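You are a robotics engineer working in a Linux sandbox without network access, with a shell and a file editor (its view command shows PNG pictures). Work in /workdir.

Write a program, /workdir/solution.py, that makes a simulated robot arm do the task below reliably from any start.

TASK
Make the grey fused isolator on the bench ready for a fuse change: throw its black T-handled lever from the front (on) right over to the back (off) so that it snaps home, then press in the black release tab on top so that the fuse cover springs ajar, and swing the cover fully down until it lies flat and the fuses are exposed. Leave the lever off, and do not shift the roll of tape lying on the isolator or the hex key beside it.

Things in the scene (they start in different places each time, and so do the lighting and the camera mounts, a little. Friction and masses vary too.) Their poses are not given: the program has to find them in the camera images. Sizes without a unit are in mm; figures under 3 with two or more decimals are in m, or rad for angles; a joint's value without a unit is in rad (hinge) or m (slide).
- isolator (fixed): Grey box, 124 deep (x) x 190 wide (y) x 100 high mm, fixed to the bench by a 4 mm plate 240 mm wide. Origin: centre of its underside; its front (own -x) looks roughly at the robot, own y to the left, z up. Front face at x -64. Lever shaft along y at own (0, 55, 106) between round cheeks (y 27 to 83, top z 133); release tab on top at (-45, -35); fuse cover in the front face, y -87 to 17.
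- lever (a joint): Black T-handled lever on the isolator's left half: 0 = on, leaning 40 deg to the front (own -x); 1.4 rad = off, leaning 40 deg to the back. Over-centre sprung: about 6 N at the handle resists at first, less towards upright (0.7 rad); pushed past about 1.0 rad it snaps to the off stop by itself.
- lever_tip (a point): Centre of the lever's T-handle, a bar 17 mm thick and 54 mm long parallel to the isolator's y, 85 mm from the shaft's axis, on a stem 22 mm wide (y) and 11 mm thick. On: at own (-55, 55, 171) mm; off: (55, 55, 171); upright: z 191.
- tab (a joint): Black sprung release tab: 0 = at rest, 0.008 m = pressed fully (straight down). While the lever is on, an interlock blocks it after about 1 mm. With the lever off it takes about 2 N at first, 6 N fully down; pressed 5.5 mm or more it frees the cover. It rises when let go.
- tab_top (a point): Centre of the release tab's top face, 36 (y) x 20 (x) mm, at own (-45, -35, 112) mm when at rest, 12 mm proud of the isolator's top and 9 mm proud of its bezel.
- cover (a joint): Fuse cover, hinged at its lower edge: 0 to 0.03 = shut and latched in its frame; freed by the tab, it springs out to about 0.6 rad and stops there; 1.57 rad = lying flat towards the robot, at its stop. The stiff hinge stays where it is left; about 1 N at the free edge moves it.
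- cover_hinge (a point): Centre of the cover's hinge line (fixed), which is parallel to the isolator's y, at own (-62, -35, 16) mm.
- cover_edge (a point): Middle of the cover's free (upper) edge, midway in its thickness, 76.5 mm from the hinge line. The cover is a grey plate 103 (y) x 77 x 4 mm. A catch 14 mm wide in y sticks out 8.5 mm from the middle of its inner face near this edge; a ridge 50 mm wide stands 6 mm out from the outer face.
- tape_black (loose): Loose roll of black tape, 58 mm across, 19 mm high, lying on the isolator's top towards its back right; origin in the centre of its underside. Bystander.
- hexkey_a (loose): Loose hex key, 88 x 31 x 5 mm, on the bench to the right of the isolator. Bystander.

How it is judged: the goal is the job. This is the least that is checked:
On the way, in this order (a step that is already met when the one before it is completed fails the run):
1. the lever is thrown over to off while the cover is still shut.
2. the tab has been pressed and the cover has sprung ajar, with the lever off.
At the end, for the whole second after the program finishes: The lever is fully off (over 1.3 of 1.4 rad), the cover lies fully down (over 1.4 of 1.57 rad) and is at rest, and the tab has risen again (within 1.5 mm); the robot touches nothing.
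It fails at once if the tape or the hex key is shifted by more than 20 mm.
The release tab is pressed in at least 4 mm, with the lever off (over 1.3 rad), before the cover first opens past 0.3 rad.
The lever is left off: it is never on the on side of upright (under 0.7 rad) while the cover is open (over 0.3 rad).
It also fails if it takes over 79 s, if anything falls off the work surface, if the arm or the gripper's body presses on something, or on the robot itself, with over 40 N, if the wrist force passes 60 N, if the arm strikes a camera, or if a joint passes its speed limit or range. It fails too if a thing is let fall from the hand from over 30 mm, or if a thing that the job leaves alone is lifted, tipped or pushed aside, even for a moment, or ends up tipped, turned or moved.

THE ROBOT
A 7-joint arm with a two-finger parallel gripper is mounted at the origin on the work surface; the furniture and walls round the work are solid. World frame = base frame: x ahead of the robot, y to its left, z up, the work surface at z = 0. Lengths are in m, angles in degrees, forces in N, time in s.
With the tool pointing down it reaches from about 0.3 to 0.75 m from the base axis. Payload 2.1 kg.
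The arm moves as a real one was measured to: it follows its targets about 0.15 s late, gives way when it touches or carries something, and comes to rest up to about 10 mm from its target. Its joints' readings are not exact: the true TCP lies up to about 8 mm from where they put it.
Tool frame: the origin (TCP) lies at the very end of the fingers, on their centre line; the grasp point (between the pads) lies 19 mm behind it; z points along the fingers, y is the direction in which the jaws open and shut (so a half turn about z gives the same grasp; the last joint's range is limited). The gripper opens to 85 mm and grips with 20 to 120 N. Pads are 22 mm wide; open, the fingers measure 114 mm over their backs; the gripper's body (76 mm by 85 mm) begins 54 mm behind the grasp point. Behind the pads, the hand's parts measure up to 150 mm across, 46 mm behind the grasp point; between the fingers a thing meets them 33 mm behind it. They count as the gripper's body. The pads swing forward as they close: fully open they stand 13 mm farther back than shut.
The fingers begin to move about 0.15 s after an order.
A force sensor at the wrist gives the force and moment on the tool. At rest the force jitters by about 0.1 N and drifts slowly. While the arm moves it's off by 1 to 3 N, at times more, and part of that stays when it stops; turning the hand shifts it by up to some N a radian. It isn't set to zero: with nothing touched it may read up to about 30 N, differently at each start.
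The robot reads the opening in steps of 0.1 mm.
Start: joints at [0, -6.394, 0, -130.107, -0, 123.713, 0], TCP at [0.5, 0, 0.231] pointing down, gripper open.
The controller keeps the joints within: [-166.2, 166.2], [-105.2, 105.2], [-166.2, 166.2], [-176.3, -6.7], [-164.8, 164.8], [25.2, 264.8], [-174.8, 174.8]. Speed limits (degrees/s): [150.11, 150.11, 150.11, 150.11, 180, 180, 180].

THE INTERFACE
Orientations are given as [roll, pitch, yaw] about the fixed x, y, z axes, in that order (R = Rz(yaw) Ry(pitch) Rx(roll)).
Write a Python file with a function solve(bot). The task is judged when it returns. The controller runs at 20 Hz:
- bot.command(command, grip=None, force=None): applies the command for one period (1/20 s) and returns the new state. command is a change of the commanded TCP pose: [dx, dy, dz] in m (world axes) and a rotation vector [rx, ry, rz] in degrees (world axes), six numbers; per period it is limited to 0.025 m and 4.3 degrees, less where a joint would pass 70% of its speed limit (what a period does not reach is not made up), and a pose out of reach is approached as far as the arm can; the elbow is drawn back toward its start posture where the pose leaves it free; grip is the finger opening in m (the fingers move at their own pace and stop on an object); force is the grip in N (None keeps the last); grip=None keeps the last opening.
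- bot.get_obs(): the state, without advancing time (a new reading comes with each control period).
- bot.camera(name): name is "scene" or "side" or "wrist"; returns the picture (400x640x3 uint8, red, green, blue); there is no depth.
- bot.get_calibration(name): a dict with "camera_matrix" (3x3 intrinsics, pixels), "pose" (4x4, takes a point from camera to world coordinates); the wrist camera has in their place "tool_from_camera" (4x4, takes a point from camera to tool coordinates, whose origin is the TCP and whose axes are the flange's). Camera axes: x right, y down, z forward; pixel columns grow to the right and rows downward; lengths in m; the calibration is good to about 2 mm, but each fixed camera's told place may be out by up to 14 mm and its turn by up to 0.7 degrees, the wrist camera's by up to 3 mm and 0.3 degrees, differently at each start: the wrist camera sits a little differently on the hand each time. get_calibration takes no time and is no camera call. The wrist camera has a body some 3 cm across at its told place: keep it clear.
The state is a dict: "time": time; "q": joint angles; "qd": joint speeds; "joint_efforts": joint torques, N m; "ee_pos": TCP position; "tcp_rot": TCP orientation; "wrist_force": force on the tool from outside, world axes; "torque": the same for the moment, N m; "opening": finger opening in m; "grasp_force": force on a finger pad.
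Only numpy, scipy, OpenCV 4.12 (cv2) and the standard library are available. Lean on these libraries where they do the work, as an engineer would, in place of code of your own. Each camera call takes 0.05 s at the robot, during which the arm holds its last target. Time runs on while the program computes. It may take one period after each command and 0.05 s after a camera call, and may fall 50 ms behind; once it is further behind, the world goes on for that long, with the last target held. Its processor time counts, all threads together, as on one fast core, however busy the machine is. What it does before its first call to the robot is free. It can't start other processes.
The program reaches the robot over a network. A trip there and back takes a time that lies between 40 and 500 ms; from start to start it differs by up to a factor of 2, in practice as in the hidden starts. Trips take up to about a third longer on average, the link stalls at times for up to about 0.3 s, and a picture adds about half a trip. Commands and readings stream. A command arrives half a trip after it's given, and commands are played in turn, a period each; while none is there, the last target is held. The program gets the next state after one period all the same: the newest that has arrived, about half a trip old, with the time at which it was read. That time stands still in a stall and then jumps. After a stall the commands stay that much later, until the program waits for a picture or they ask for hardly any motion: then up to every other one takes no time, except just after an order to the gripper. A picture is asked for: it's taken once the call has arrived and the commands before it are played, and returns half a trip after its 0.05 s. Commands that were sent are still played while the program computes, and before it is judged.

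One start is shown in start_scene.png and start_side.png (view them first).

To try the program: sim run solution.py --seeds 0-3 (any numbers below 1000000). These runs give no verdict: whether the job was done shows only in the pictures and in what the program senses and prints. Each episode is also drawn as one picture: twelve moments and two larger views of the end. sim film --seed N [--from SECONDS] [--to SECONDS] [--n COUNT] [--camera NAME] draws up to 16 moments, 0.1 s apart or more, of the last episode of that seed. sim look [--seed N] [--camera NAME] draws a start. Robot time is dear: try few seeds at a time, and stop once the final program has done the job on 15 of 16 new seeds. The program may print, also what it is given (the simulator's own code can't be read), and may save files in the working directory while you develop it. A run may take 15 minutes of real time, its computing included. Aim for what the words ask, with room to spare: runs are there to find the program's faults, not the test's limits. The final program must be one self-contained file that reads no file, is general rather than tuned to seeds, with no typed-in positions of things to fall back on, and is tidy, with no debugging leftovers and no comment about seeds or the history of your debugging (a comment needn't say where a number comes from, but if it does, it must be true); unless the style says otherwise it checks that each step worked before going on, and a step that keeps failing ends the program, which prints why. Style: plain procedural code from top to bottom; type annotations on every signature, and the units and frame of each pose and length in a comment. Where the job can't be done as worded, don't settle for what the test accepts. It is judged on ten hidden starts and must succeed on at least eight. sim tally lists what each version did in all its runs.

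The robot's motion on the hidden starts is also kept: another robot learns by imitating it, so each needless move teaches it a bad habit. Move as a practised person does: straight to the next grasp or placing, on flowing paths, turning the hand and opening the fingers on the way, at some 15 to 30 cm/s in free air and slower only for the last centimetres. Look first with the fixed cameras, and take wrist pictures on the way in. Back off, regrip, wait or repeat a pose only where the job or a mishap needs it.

```bash
cd /workdir; ls -la; sim --help; nproc; python3 -V
```

View /workdir/start_scene.png

View /workdir/start_side.png

```text
total 704
drwxr-xr-x  3 agent agent   4096 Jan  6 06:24 .
drwxr-xr-x 23 root  root    4096 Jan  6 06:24 ..
drwxr-xr-x  2 agent agent   4096 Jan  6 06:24 pics
-rw-r--r--  1 agent agent 434544 Jan  1  1970 start_scene.png
-rw-r--r--  1 agent agent 267901 Jan  1  1970 start_side.png
usage: sim [-h] {run,look,film,tally} ...

positional arguments:
  {run,look,film,tally}

options:
  -h, --help            show this help message and exit
4
Python 3.13.15
```

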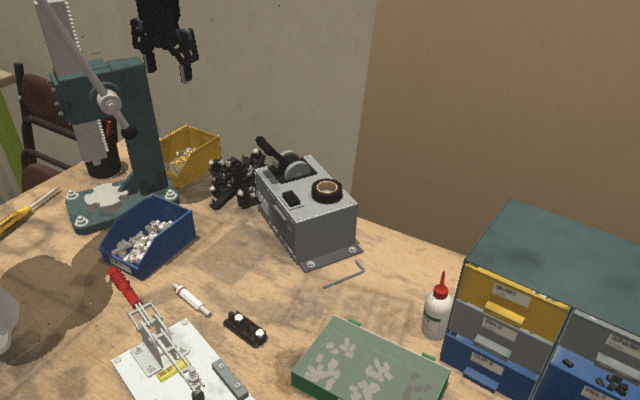

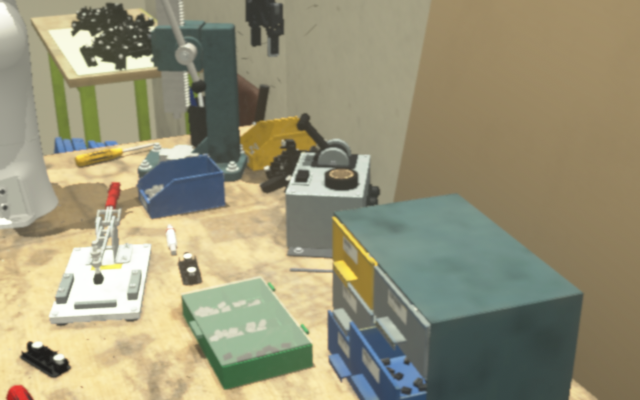

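```bash
cd /workdir; for c in run look film tally; do sim $c -h; done; sim tally; ls pics; for s in 0 1 2; do sim look --seed $s; done; sim look --seed 0 --camera wrist; ls pics; python3 -c "import cv2,scipy,numpy;print(cv2.__version__,scipy.__version__)"; pip list 2>/dev/null
```

```text
usage: sim run [-h] [--seeds SEEDS] [--film] program

positional arguments:
  program

options:
  -h, --help     show this help message and exit
  --seeds SEEDS
  --film
usage: sim look [-h] [--seed SEED] [--camera CAMERA]

options:
  -h, --help       show this help message and exit
  --seed SEED
  --camera CAMERA
usage: sim film [-h] [--seed SEED] [--from START] [--to STOP] [--n N]
                [--camera CAMERA]

options:
  -h, --help       show this help message and exit
  --seed SEED
  --from START
  --to STOP
  --n N
  --camera CAMERA
usage: sim tally [-h] [program]

positional arguments:
  program

options:
  -h, --help  show this help message and exit
no runs yet
picture: /workdir/pics/look_1.png
picture: /workdir/pics/look_2.png
picture: /workdir/pics/look_3.png
picture: /workdir/pics/look_4.png
look_1.png
look_2.png
look_3.png
look_4.png
4.12.0 1.16.1
```

View /workdir/pics/look_1.png

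View /workdir/pics/look_2.png

View /workdir/pics/look_3.png

View /workdir/pics/look_4.png

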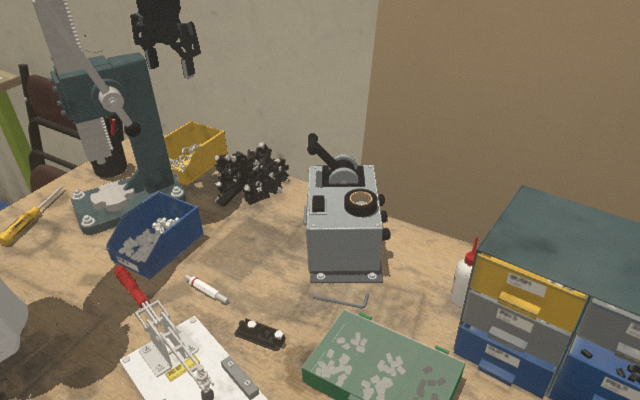

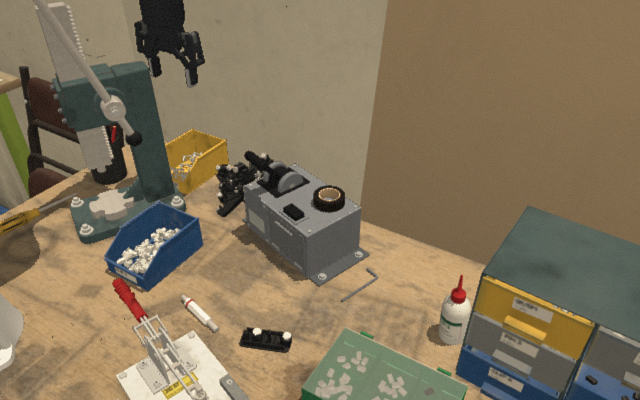

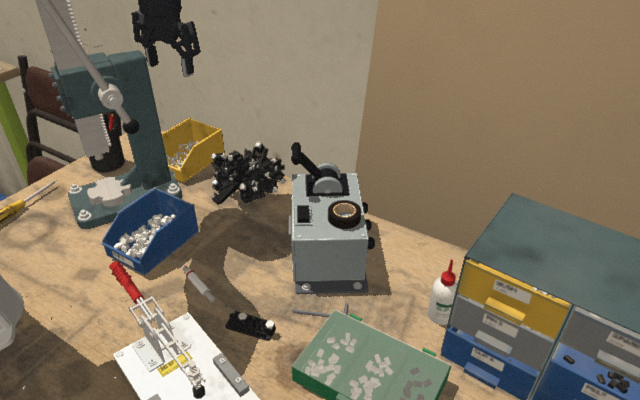

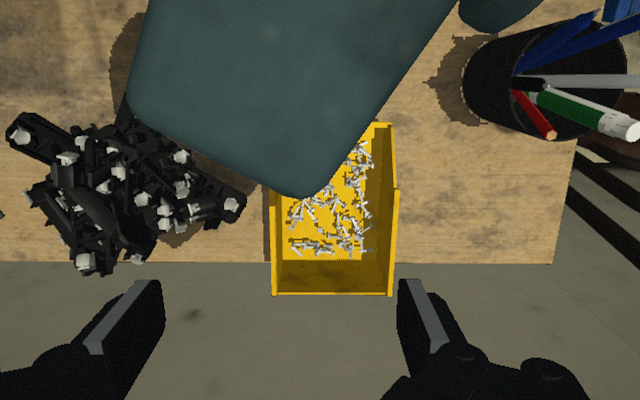

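```bash
cd /workdir; mkdir -p data; cat > probe.py <<'E'
import pickle, numpy as np, os, time
def solve(bot):
    d={'obs':bot.get_obs()}
    for n in ('scene','side','wrist'):
        d[n]=bot.camera(n); d[n+'_cal']=bot.get_calibration(n); print(n,d[n+'_cal'], bot.get_obs()['time'])
    print(d['obs'])
    k=len([f for f in os.listdir('data') if f.startswith('p')])
    pickle.dump(d,open(f'data/p{k}_{time.time_ns()%100000}.pkl','wb'))
E
time sim run probe.py --seeds 0-3; ls data
```

```text
seed 0: ran (2.45 s)
  peaks (forces smoothed over 0.04 s; joint_speed as a share of its limit): {'wrist_N': 0.02, 'joint_speed': 0.0}
  printed:
    scene {'camera_matrix': array([[506.96633022,   0.        , 317.59051971],
           [  0.        , 506.96633022, 205.66010534],
           [  0.        ,   0.        ,   1.        ]]), 'pose': array([[ 0.51234878, -0.53716966,  0.67003543, -0.16159174],
           [-0.8581511 , -0.29044941,  0.4233389 , -0.74824184],
           [-0.03279342, -0.79188881, -0.60978414,  0.6384611 ],
           [ 0.        ,  0.        ,  0.        ,  1.        ]])} 0.2667
    side {'camera_matrix': array([[826.54400802,   0.        , 302.82456241],
           [  0.        , 826.54400802, 182.48901397],
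           [  0.        ,   0.        ,   1.        ]]), 'pose': array([[ 0.91976045, -0.16829274,  0.35456772, -0.0524474 ],
           [-0.39147168, -0.32865116,  0.85949889, -1.50797454],
           [-0.02811832, -0.9293363 , -0.36816218,  0.60230934],
           [ 0.        ,  0.        ,  0.        ,  1.        ]])} 0.6583
    wrist {'camera_matrix': array([[401.27728237,   0.        , 320.82360968],
           [  0.        , 401.27728237, 199.02338012],
           [  0.        ,   0.        ,   1.        ]]), 'tool_from_camera': array([[-5.48228329e-04,  9.51146822e-01,  3.08738437e-01,
            -7.80355207e-02],
           [-9.99999591e-01, -2.99235356e-04, -8.53833913e-04,
            -1.59985079e-02],
           [-7.19735957e-04, -3.08738778e-01,  9.51146597e-01,
            -1.42148037e-01],
           [ 0.00000000e+00,  0.00000000e+00,  0.00000000e+00,
             1.00000000e+00]])} 1.025
    {'time': 0.0, 'q': array([-1.39457938e-03, -6.41010019e+00,  2.69189015e-03, -1.30127882e+02,
           -1.10129210e-05,  1.23703216e+02,  2.65540111e-03]), 'qd': array([-0.09104302, -0.04085953, -0.10498109, -0.02322332,  0.04160349,
            0.13994989,  0.01263455]), 'joint_efforts': array([-1.76397024e-02, -2.67612390e+01, -8.95743066e-02,  2.28687642e+01,
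            6.60433414e-01,  2.40731591e+00, -1.30052407e-02]), 'ee_pos': array([4.99833609e-01, 1.06015644e-05, 2.31275331e-01]), 'tcp_rot': array([ 1.79999690e+02,  1.45664431e-02, -1.36888487e-03]), 'wrist_force': array([  3.76388222,   7.31843508, -12.26375294]), 'torque': array([ 0.12770572, -0.10359433, -0.02466376]), 'grasp_force': 0.0, 'opening': 0.085386}
seed 1: ran (2.3 s)
  peaks (forces smoothed over 0.04 s; joint_speed as a share of its limit): {'wrist_N': 0.02, 'joint_speed': 0.0}
  printed:
    scene {'camera_matrix': array([[506.96633022,   0.        , 317.59051971],
           [  0.        , 506.96633022, 205.66010534],
           [  0.        ,   0.        ,   1.        ]]), 'pose': array([[ 0.52709375, -0.51245619,  0.67790916, -0.14195972],
           [-0.84978574, -0.31218158,  0.42474329, -0.72752022],
           [-0.00603157, -0.79995707, -0.60002692,  0.63346855],
           [ 0.        ,  0.        ,  0.        ,  1.        ]])} 0.225
    side {'camera_matrix': array([[826.54400802,   0.        , 302.82456241],
           [  0.        , 826.54400802, 182.48901397],
           [  0.        ,   0.        ,   1.        ]]), 'pose': array([[ 0.92379993, -0.16419624,  0.34588045, -0.03464191],
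           [-0.38268484, -0.36746531,  0.84765651, -1.50381454],
           [-0.01208295, -0.91542823, -0.40229984,  0.6264733 ],
           [ 0.        ,  0.        ,  0.        ,  1.        ]])} 0.5667
    wrist {'camera_matrix': array([[401.27728237,   0.        , 320.82360968],
           [  0.        , 401.27728237, 199.02338012],
           [  0.        ,   0.        ,   1.        ]]), 'tool_from_camera': array([[-5.48228329e-04,  9.51146822e-01,  3.08738437e-01,
            -7.80356620e-02],
           [-9.99999591e-01, -2.99235356e-04, -8.53833913e-04,
            -1.59969931e-02],
           [-7.19735957e-04, -3.08738778e-01,  9.51146597e-01,
            -1.42147815e-01],
           [ 0.00000000e+00,  0.00000000e+00,  0.00000000e+00,
             1.00000000e+00]])} 0.9
    {'time': 0.0, 'q': array([ 3.05246695e-04, -6.40854238e+00,  3.21331658e-04, -1.30129574e+02,
            4.69167055e-04,  1.23707712e+02, -7.04429261e-04]), 'qd': array([-0.07714411, -0.00556126,  0.07635724,  0.05900197,  0.05353441,
            0.06780368,  0.03986505]), 'joint_efforts': array([-1.51839226e-02, -2.67429657e+01, -8.07896488e-02,  2.28905165e+01,
            6.76711068e-01,  2.41433415e+00, -1.32913520e-02]), 'ee_pos': array([4.99840299e-01, 6.89512229e-06, 2.31255260e-01]), 'tcp_rot': array([-1.79999645e+02,  1.33201142e-02,  1.06862412e-03]), 'wrist_force': array([ 1.11311328, -6.91680617, -3.16075375]), 'torque': array([-0.01911127,  0.03602551, -0.10302372]), 'grasp_force': 0.0, 'opening': 0.085386}
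seed 2: ran (2.53 s)
  peaks (forces smoothed over 0.04 s; joint_speed as a share of its limit): {'wrist_N': 0.02, 'joint_speed': 0.0}
  printed:
    scene {'camera_matrix': array([[506.96633022,   0.        , 317.59051971],
           [  0.        , 506.96633022, 205.66010534],
           [  0.        ,   0.        ,   1.        ]]), 'pose': array([[ 0.52694892, -0.52009758,  0.67217806, -0.16882028],
           [-0.8498897 , -0.31919711,  0.41928595, -0.74209597],
           [-0.00351231, -0.79221949, -0.61022614,  0.63912152],
           [ 0.        ,  0.        ,  0.        ,  1.        ]])} 0.2667
    side {'camera_matrix': array([[826.54400802,   0.        , 302.82456241],
           [  0.        , 826.54400802, 182.48901397],
           [  0.        ,   0.        ,   1.        ]]), 'pose': array([[ 0.92557569, -0.14899538,  0.34800864, -0.02734963],
           [-0.37829185, -0.32926793,  0.86514618, -1.50393881],
           [-0.0143147 , -0.9324071 , -0.36112613,  0.62297533],
           [ 0.        ,  0.        ,  0.        ,  1.        ]])} 0.7
    wrist {'camera_matrix': array([[401.27728237,   0.        , 320.82360968],
           [  0.        , 401.27728237, 199.02338012],
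           [  0.        ,   0.        ,   1.        ]]), 'tool_from_camera': array([[-5.48228329e-04,  9.51146822e-01,  3.08738437e-01,
            -7.80349906e-02],
           [-9.99999591e-01, -2.99235356e-04, -8.53833913e-04,
            -1.59981994e-02],
           [-7.19735957e-04, -3.08738778e-01,  9.51146597e-01,
            -1.42149024e-01],
           [ 0.00000000e+00,  0.00000000e+00,  0.00000000e+00,
             1.00000000e+00]])} 1.1083
    {'time': 0.0, 'q': array([ 2.59320954e-03, -6.40848420e+00,  1.41459101e-03, -1.30128041e+02,
           -1.38020293e-03,  1.23709075e+02,  4.28403095e-04]), 'qd': array([ 0.06325393,  0.03236143,  0.03069543, -0.09251573,  0.04180114,
            0.01930619,  0.01048446]), 'joint_efforts': array([-1.79693603e-02, -2.67597385e+01, -1.08100591e-01,  2.28685648e+01,
            6.65439589e-01,  2.40855610e+00, -3.27707404e-02]), 'ee_pos': array([4.99858243e-01, 3.01648388e-05, 2.31268973e-01]), 'tcp_rot': array([1.79998694e+02, 1.04811065e-02, 4.33650914e-03]), 'wrist_force': array([ -0.28066249,  -2.68512315, -10.50843466]), 'torque': array([ 0.1836027 , -0.0101326 , -0.00370591]), 'grasp_force': 0.0, 'opening': 0.085386}
seed 3: ran (2.23 s)
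  peaks (forces smoothed over 0.04 s; joint_speed as a share of its limit): {'wrist_N': 0.02, 'joint_speed': 0.0}
  printed:
    scene {'camera_matrix': array([[506.96633022,   0.        , 317.59051971],
           [  0.        , 506.96633022, 205.66010534],
           [  0.        ,   0.        ,   1.        ]]), 'pose': array([[ 0.56362062, -0.48855076,  0.66607054, -0.15666422],
           [-0.82566431, -0.35731392,  0.43658356, -0.7286131 ],
           [ 0.02470305, -0.79601816, -0.60476842,  0.64396465],
           [ 0.        ,  0.        ,  0.        ,  1.        ]])} 0.2083
    side {'camera_matrix': array([[826.54400802,   0.        , 302.82456241],
           [  0.        , 826.54400802, 182.48901397],
           [  0.        ,   0.        ,   1.        ]]), 'pose': array([[ 0.92500692, -0.11914506,  0.36078616, -0.05301204],
           [-0.37858007, -0.36958805,  0.84857634, -1.50282337],
           [ 0.03223858, -0.92152543, -0.38697745,  0.62106898],
           [ 0.        ,  0.        ,  0.        ,  1.        ]])} 0.5333
    wrist {'camera_matrix': array([[401.27728237,   0.        , 320.82360968],
           [  0.        , 401.27728237, 199.02338012],
           [  0.        ,   0.        ,   1.        ]]), 'tool_from_camera': array([[-5.48228329e-04,  9.51146822e-01,  3.08738437e-01,
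            -7.80356981e-02],
           [-9.99999591e-01, -2.99235356e-04, -8.53833913e-04,
            -1.59986178e-02],
           [-7.19735957e-04, -3.08738778e-01,  9.51146597e-01,
            -1.42147708e-01],
           [ 0.00000000e+00,  0.00000000e+00,  0.00000000e+00,
             1.00000000e+00]])} 0.8417
    {'time': 0.0, 'q': array([ 9.44581168e-04, -6.40879005e+00, -2.83185150e-04, -1.30128234e+02,
            2.75695260e-03,  1.23706816e+02,  9.64406619e-04]), 'qd': array([ 0.01364059,  0.05112013, -0.04502159, -0.07038574, -0.00424736,
           -0.0621744 , -0.00191043]), 'joint_efforts': array([ 5.82836589e-04, -2.67519352e+01, -9.85602849e-02,  2.28518767e+01,
            6.64964515e-01,  2.41916240e+00, -9.47762905e-03]), 'ee_pos': array([4.99846297e-01, 1.47157702e-05, 2.31266646e-01]), 'tcp_rot': array([-1.79997675e+02,  1.26278701e-02, -1.83118665e-03]), 'wrist_force': array([ 3.43607849, -0.04670957,  0.25663814]), 'torque': array([-0.003463  , -0.04978887, -0.00056817]), 'grasp_force': 0.0, 'opening': 0.085386}
4 run
p0_77071.pkl
p1_86902.pkl
p2_72809.pkl
p3_24326.pkl

real	0m17.663s
user	0m0.069s
sys	0m0.010s
```

```bash
cd /workdir; ls data/run; cat > v.py <<'E'
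import pickle,glob,cv2,numpy as np
rows=[];r2=[]
for f in sorted(glob.glob('data/p*.pkl')):
    d=pickle.load(open(f,'rb'))
    rows.append(cv2.resize(d['scene'][110:330,210:430,::-1],None,fx=3,fy=3,interpolation=cv2.INTER_CUBIC))
    r2.append(cv2.resize(d['side'][80:300,230:450,::-1],None,fx=3,fy=3,interpolation=cv2.INTER_CUBIC))
cv2.imwrite('a.png',np.vstack([np.hstack(rows[:2]),np.hstack(rows[2:])]))
cv2.imwrite('b.png',np.vstack([np.hstack(r2[:2]),np.hstack(r2[2:])]))
E
python3 v.py
```

View /workdir/a.png

View /workdir/b.png

```text
ls: cannot access 'data/run': No such file or directory
```

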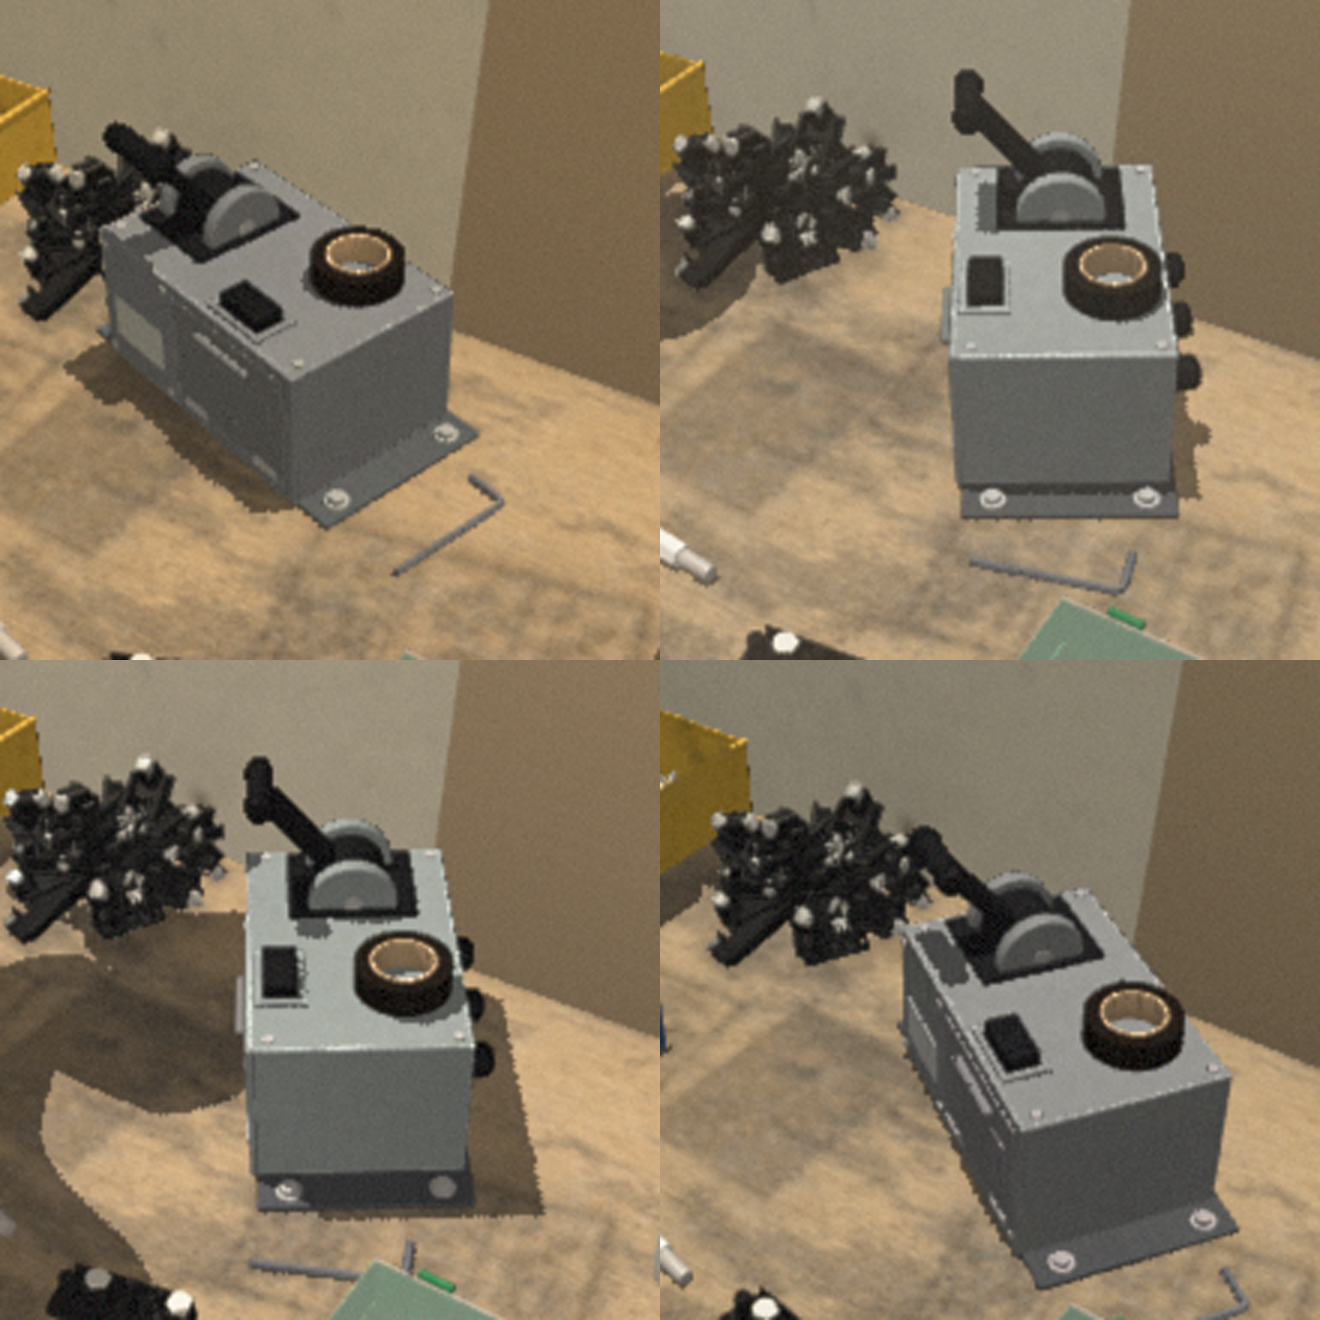

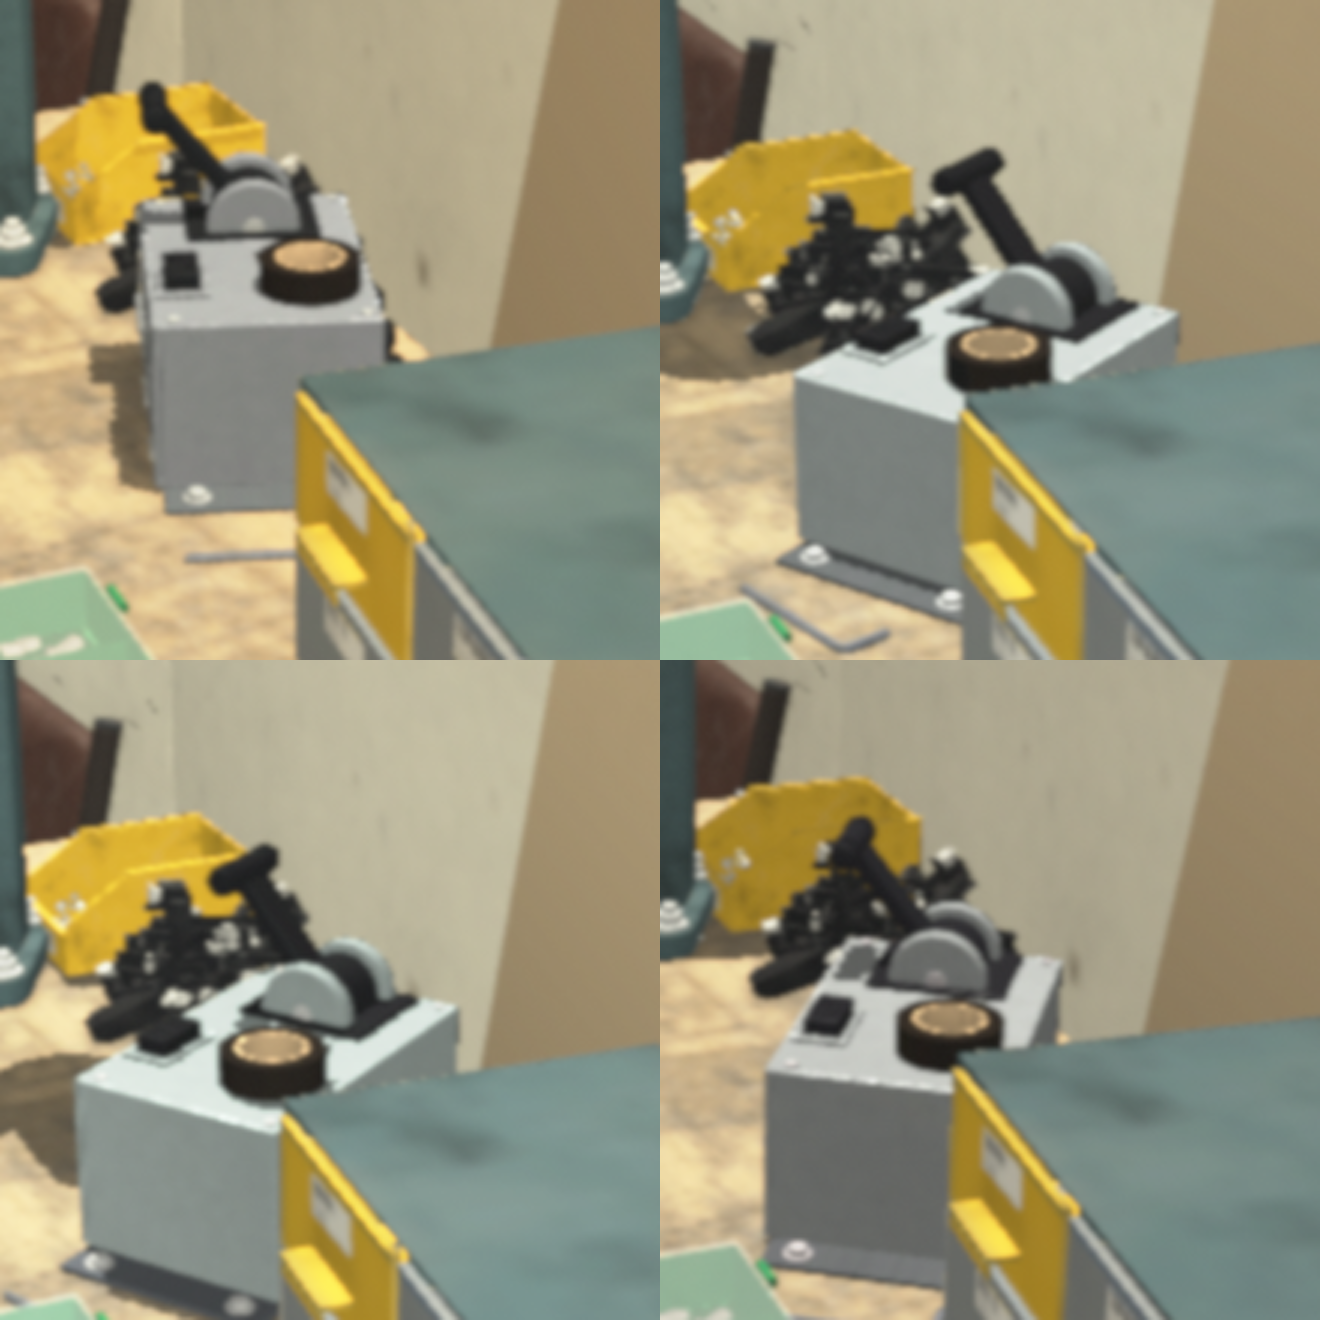

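```bash
cd /workdir; cat > v2.py <<'E'
import pickle,glob,cv2,numpy as np
out=[]
for f in sorted(glob.glob('data/p*.pkl')):
    d=pickle.load(open(f,'rb'))
    c=d['scene_cal'];T=np.linalg.inv(c['pose'])
    row=[]
    for z in (0,0.1):
        X,Y=np.meshgrid(np.arange(0.2,0.8,.001),np.arange(0.2,-0.5,-.001))
        P=np.stack([X,Y,X*0+z,X*0+1],-1)@T.T
        uv=P[...,:3]@c['camera_matrix'].T;uv=(uv[...,:2]/uv[...,2:]).astype('f4')
        im=cv2.remap(d['scene'][...,::-1].copy(),uv,None,cv2.INTER_CUBIC)
        for x in range(0,600,100): cv2.line(im,(x,0),(x,700),(0,255,0)); cv2.putText(im,'%.1f'%(.2+x/1000),(x,12),0,.4,(0,0,255))
        for y in range(0,700,100): cv2.line(im,(0,y),(600,y),(0,255,0)); cv2.putText(im,'%.1f'%(.2-y/1000),(0,y),0,.4,(0,0,255))
        row.append(im)
    out.append(np.vstack(row))
cv2.imwrite('a.png',cv2.resize(np.hstack(out),None,fx=.8,fy=.8))
E
python3 v2.py
```

View /workdir/a.png

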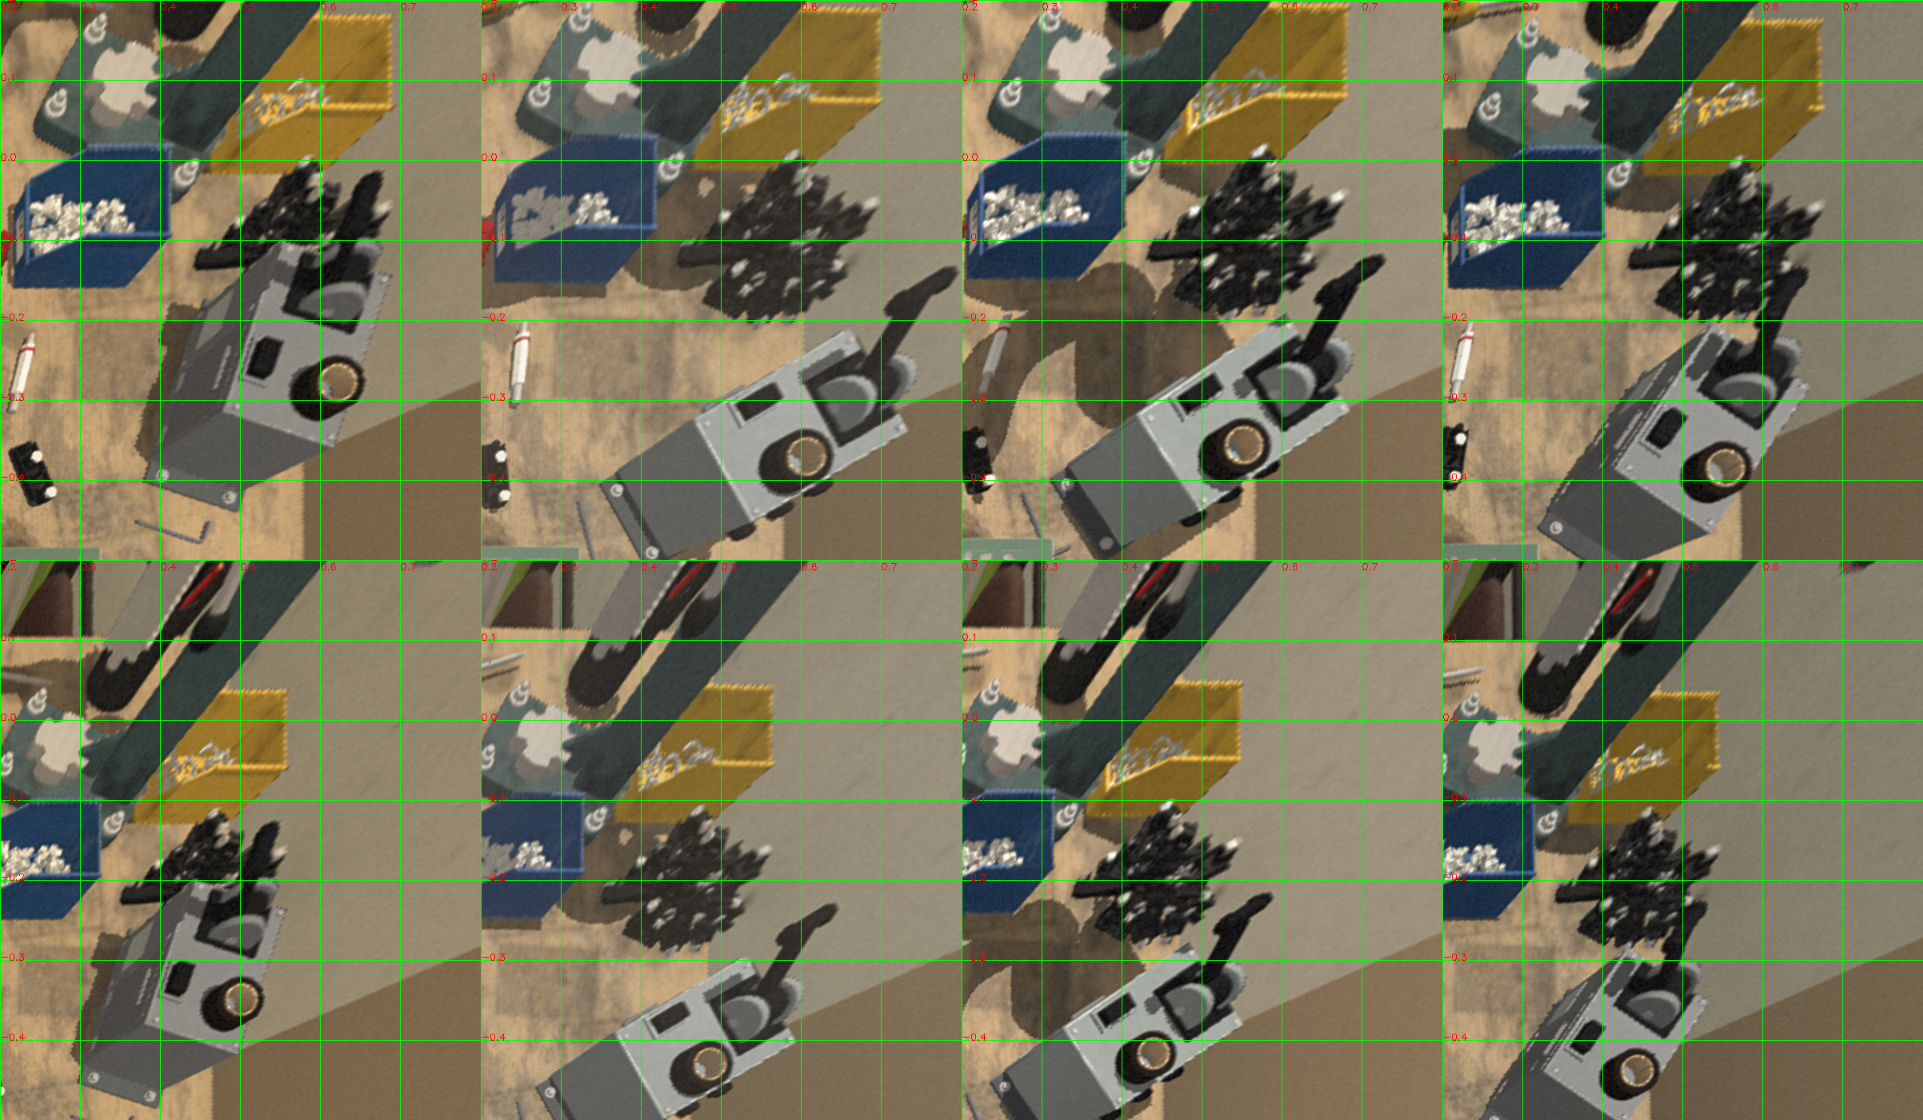

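```bash
cd /workdir; mkdir -p looks; for s in $(seq 10 33); do f=$(sim look --seed $s | awk '{print $2}'); mv $f looks/s$s.png; done; cat > v3.py <<'E'
import pickle,glob,cv2,numpy as np
ims=[cv2.imread(f)[110:330,190:440] for f in sorted(glob.glob('looks/s*.png'))]
cv2.imwrite('a.png',np.vstack([np.hstack(ims[i:i+6]) for i in range(0,24,6)]))
d=pickle.load(open(sorted(glob.glob('data/p*.pkl'))[1],'rb'))
cv2.imwrite('b.png',np.hstack([cv2.resize(d['scene'][0:250,0:250,::-1],None,fx=3,fy=3),cv2.resize(d['side'][0:250,80:330,::-1],None,fx=3,fy=3)]))
E
python3 v3.py
```

View /workdir/a.png

View /workdir/b.png

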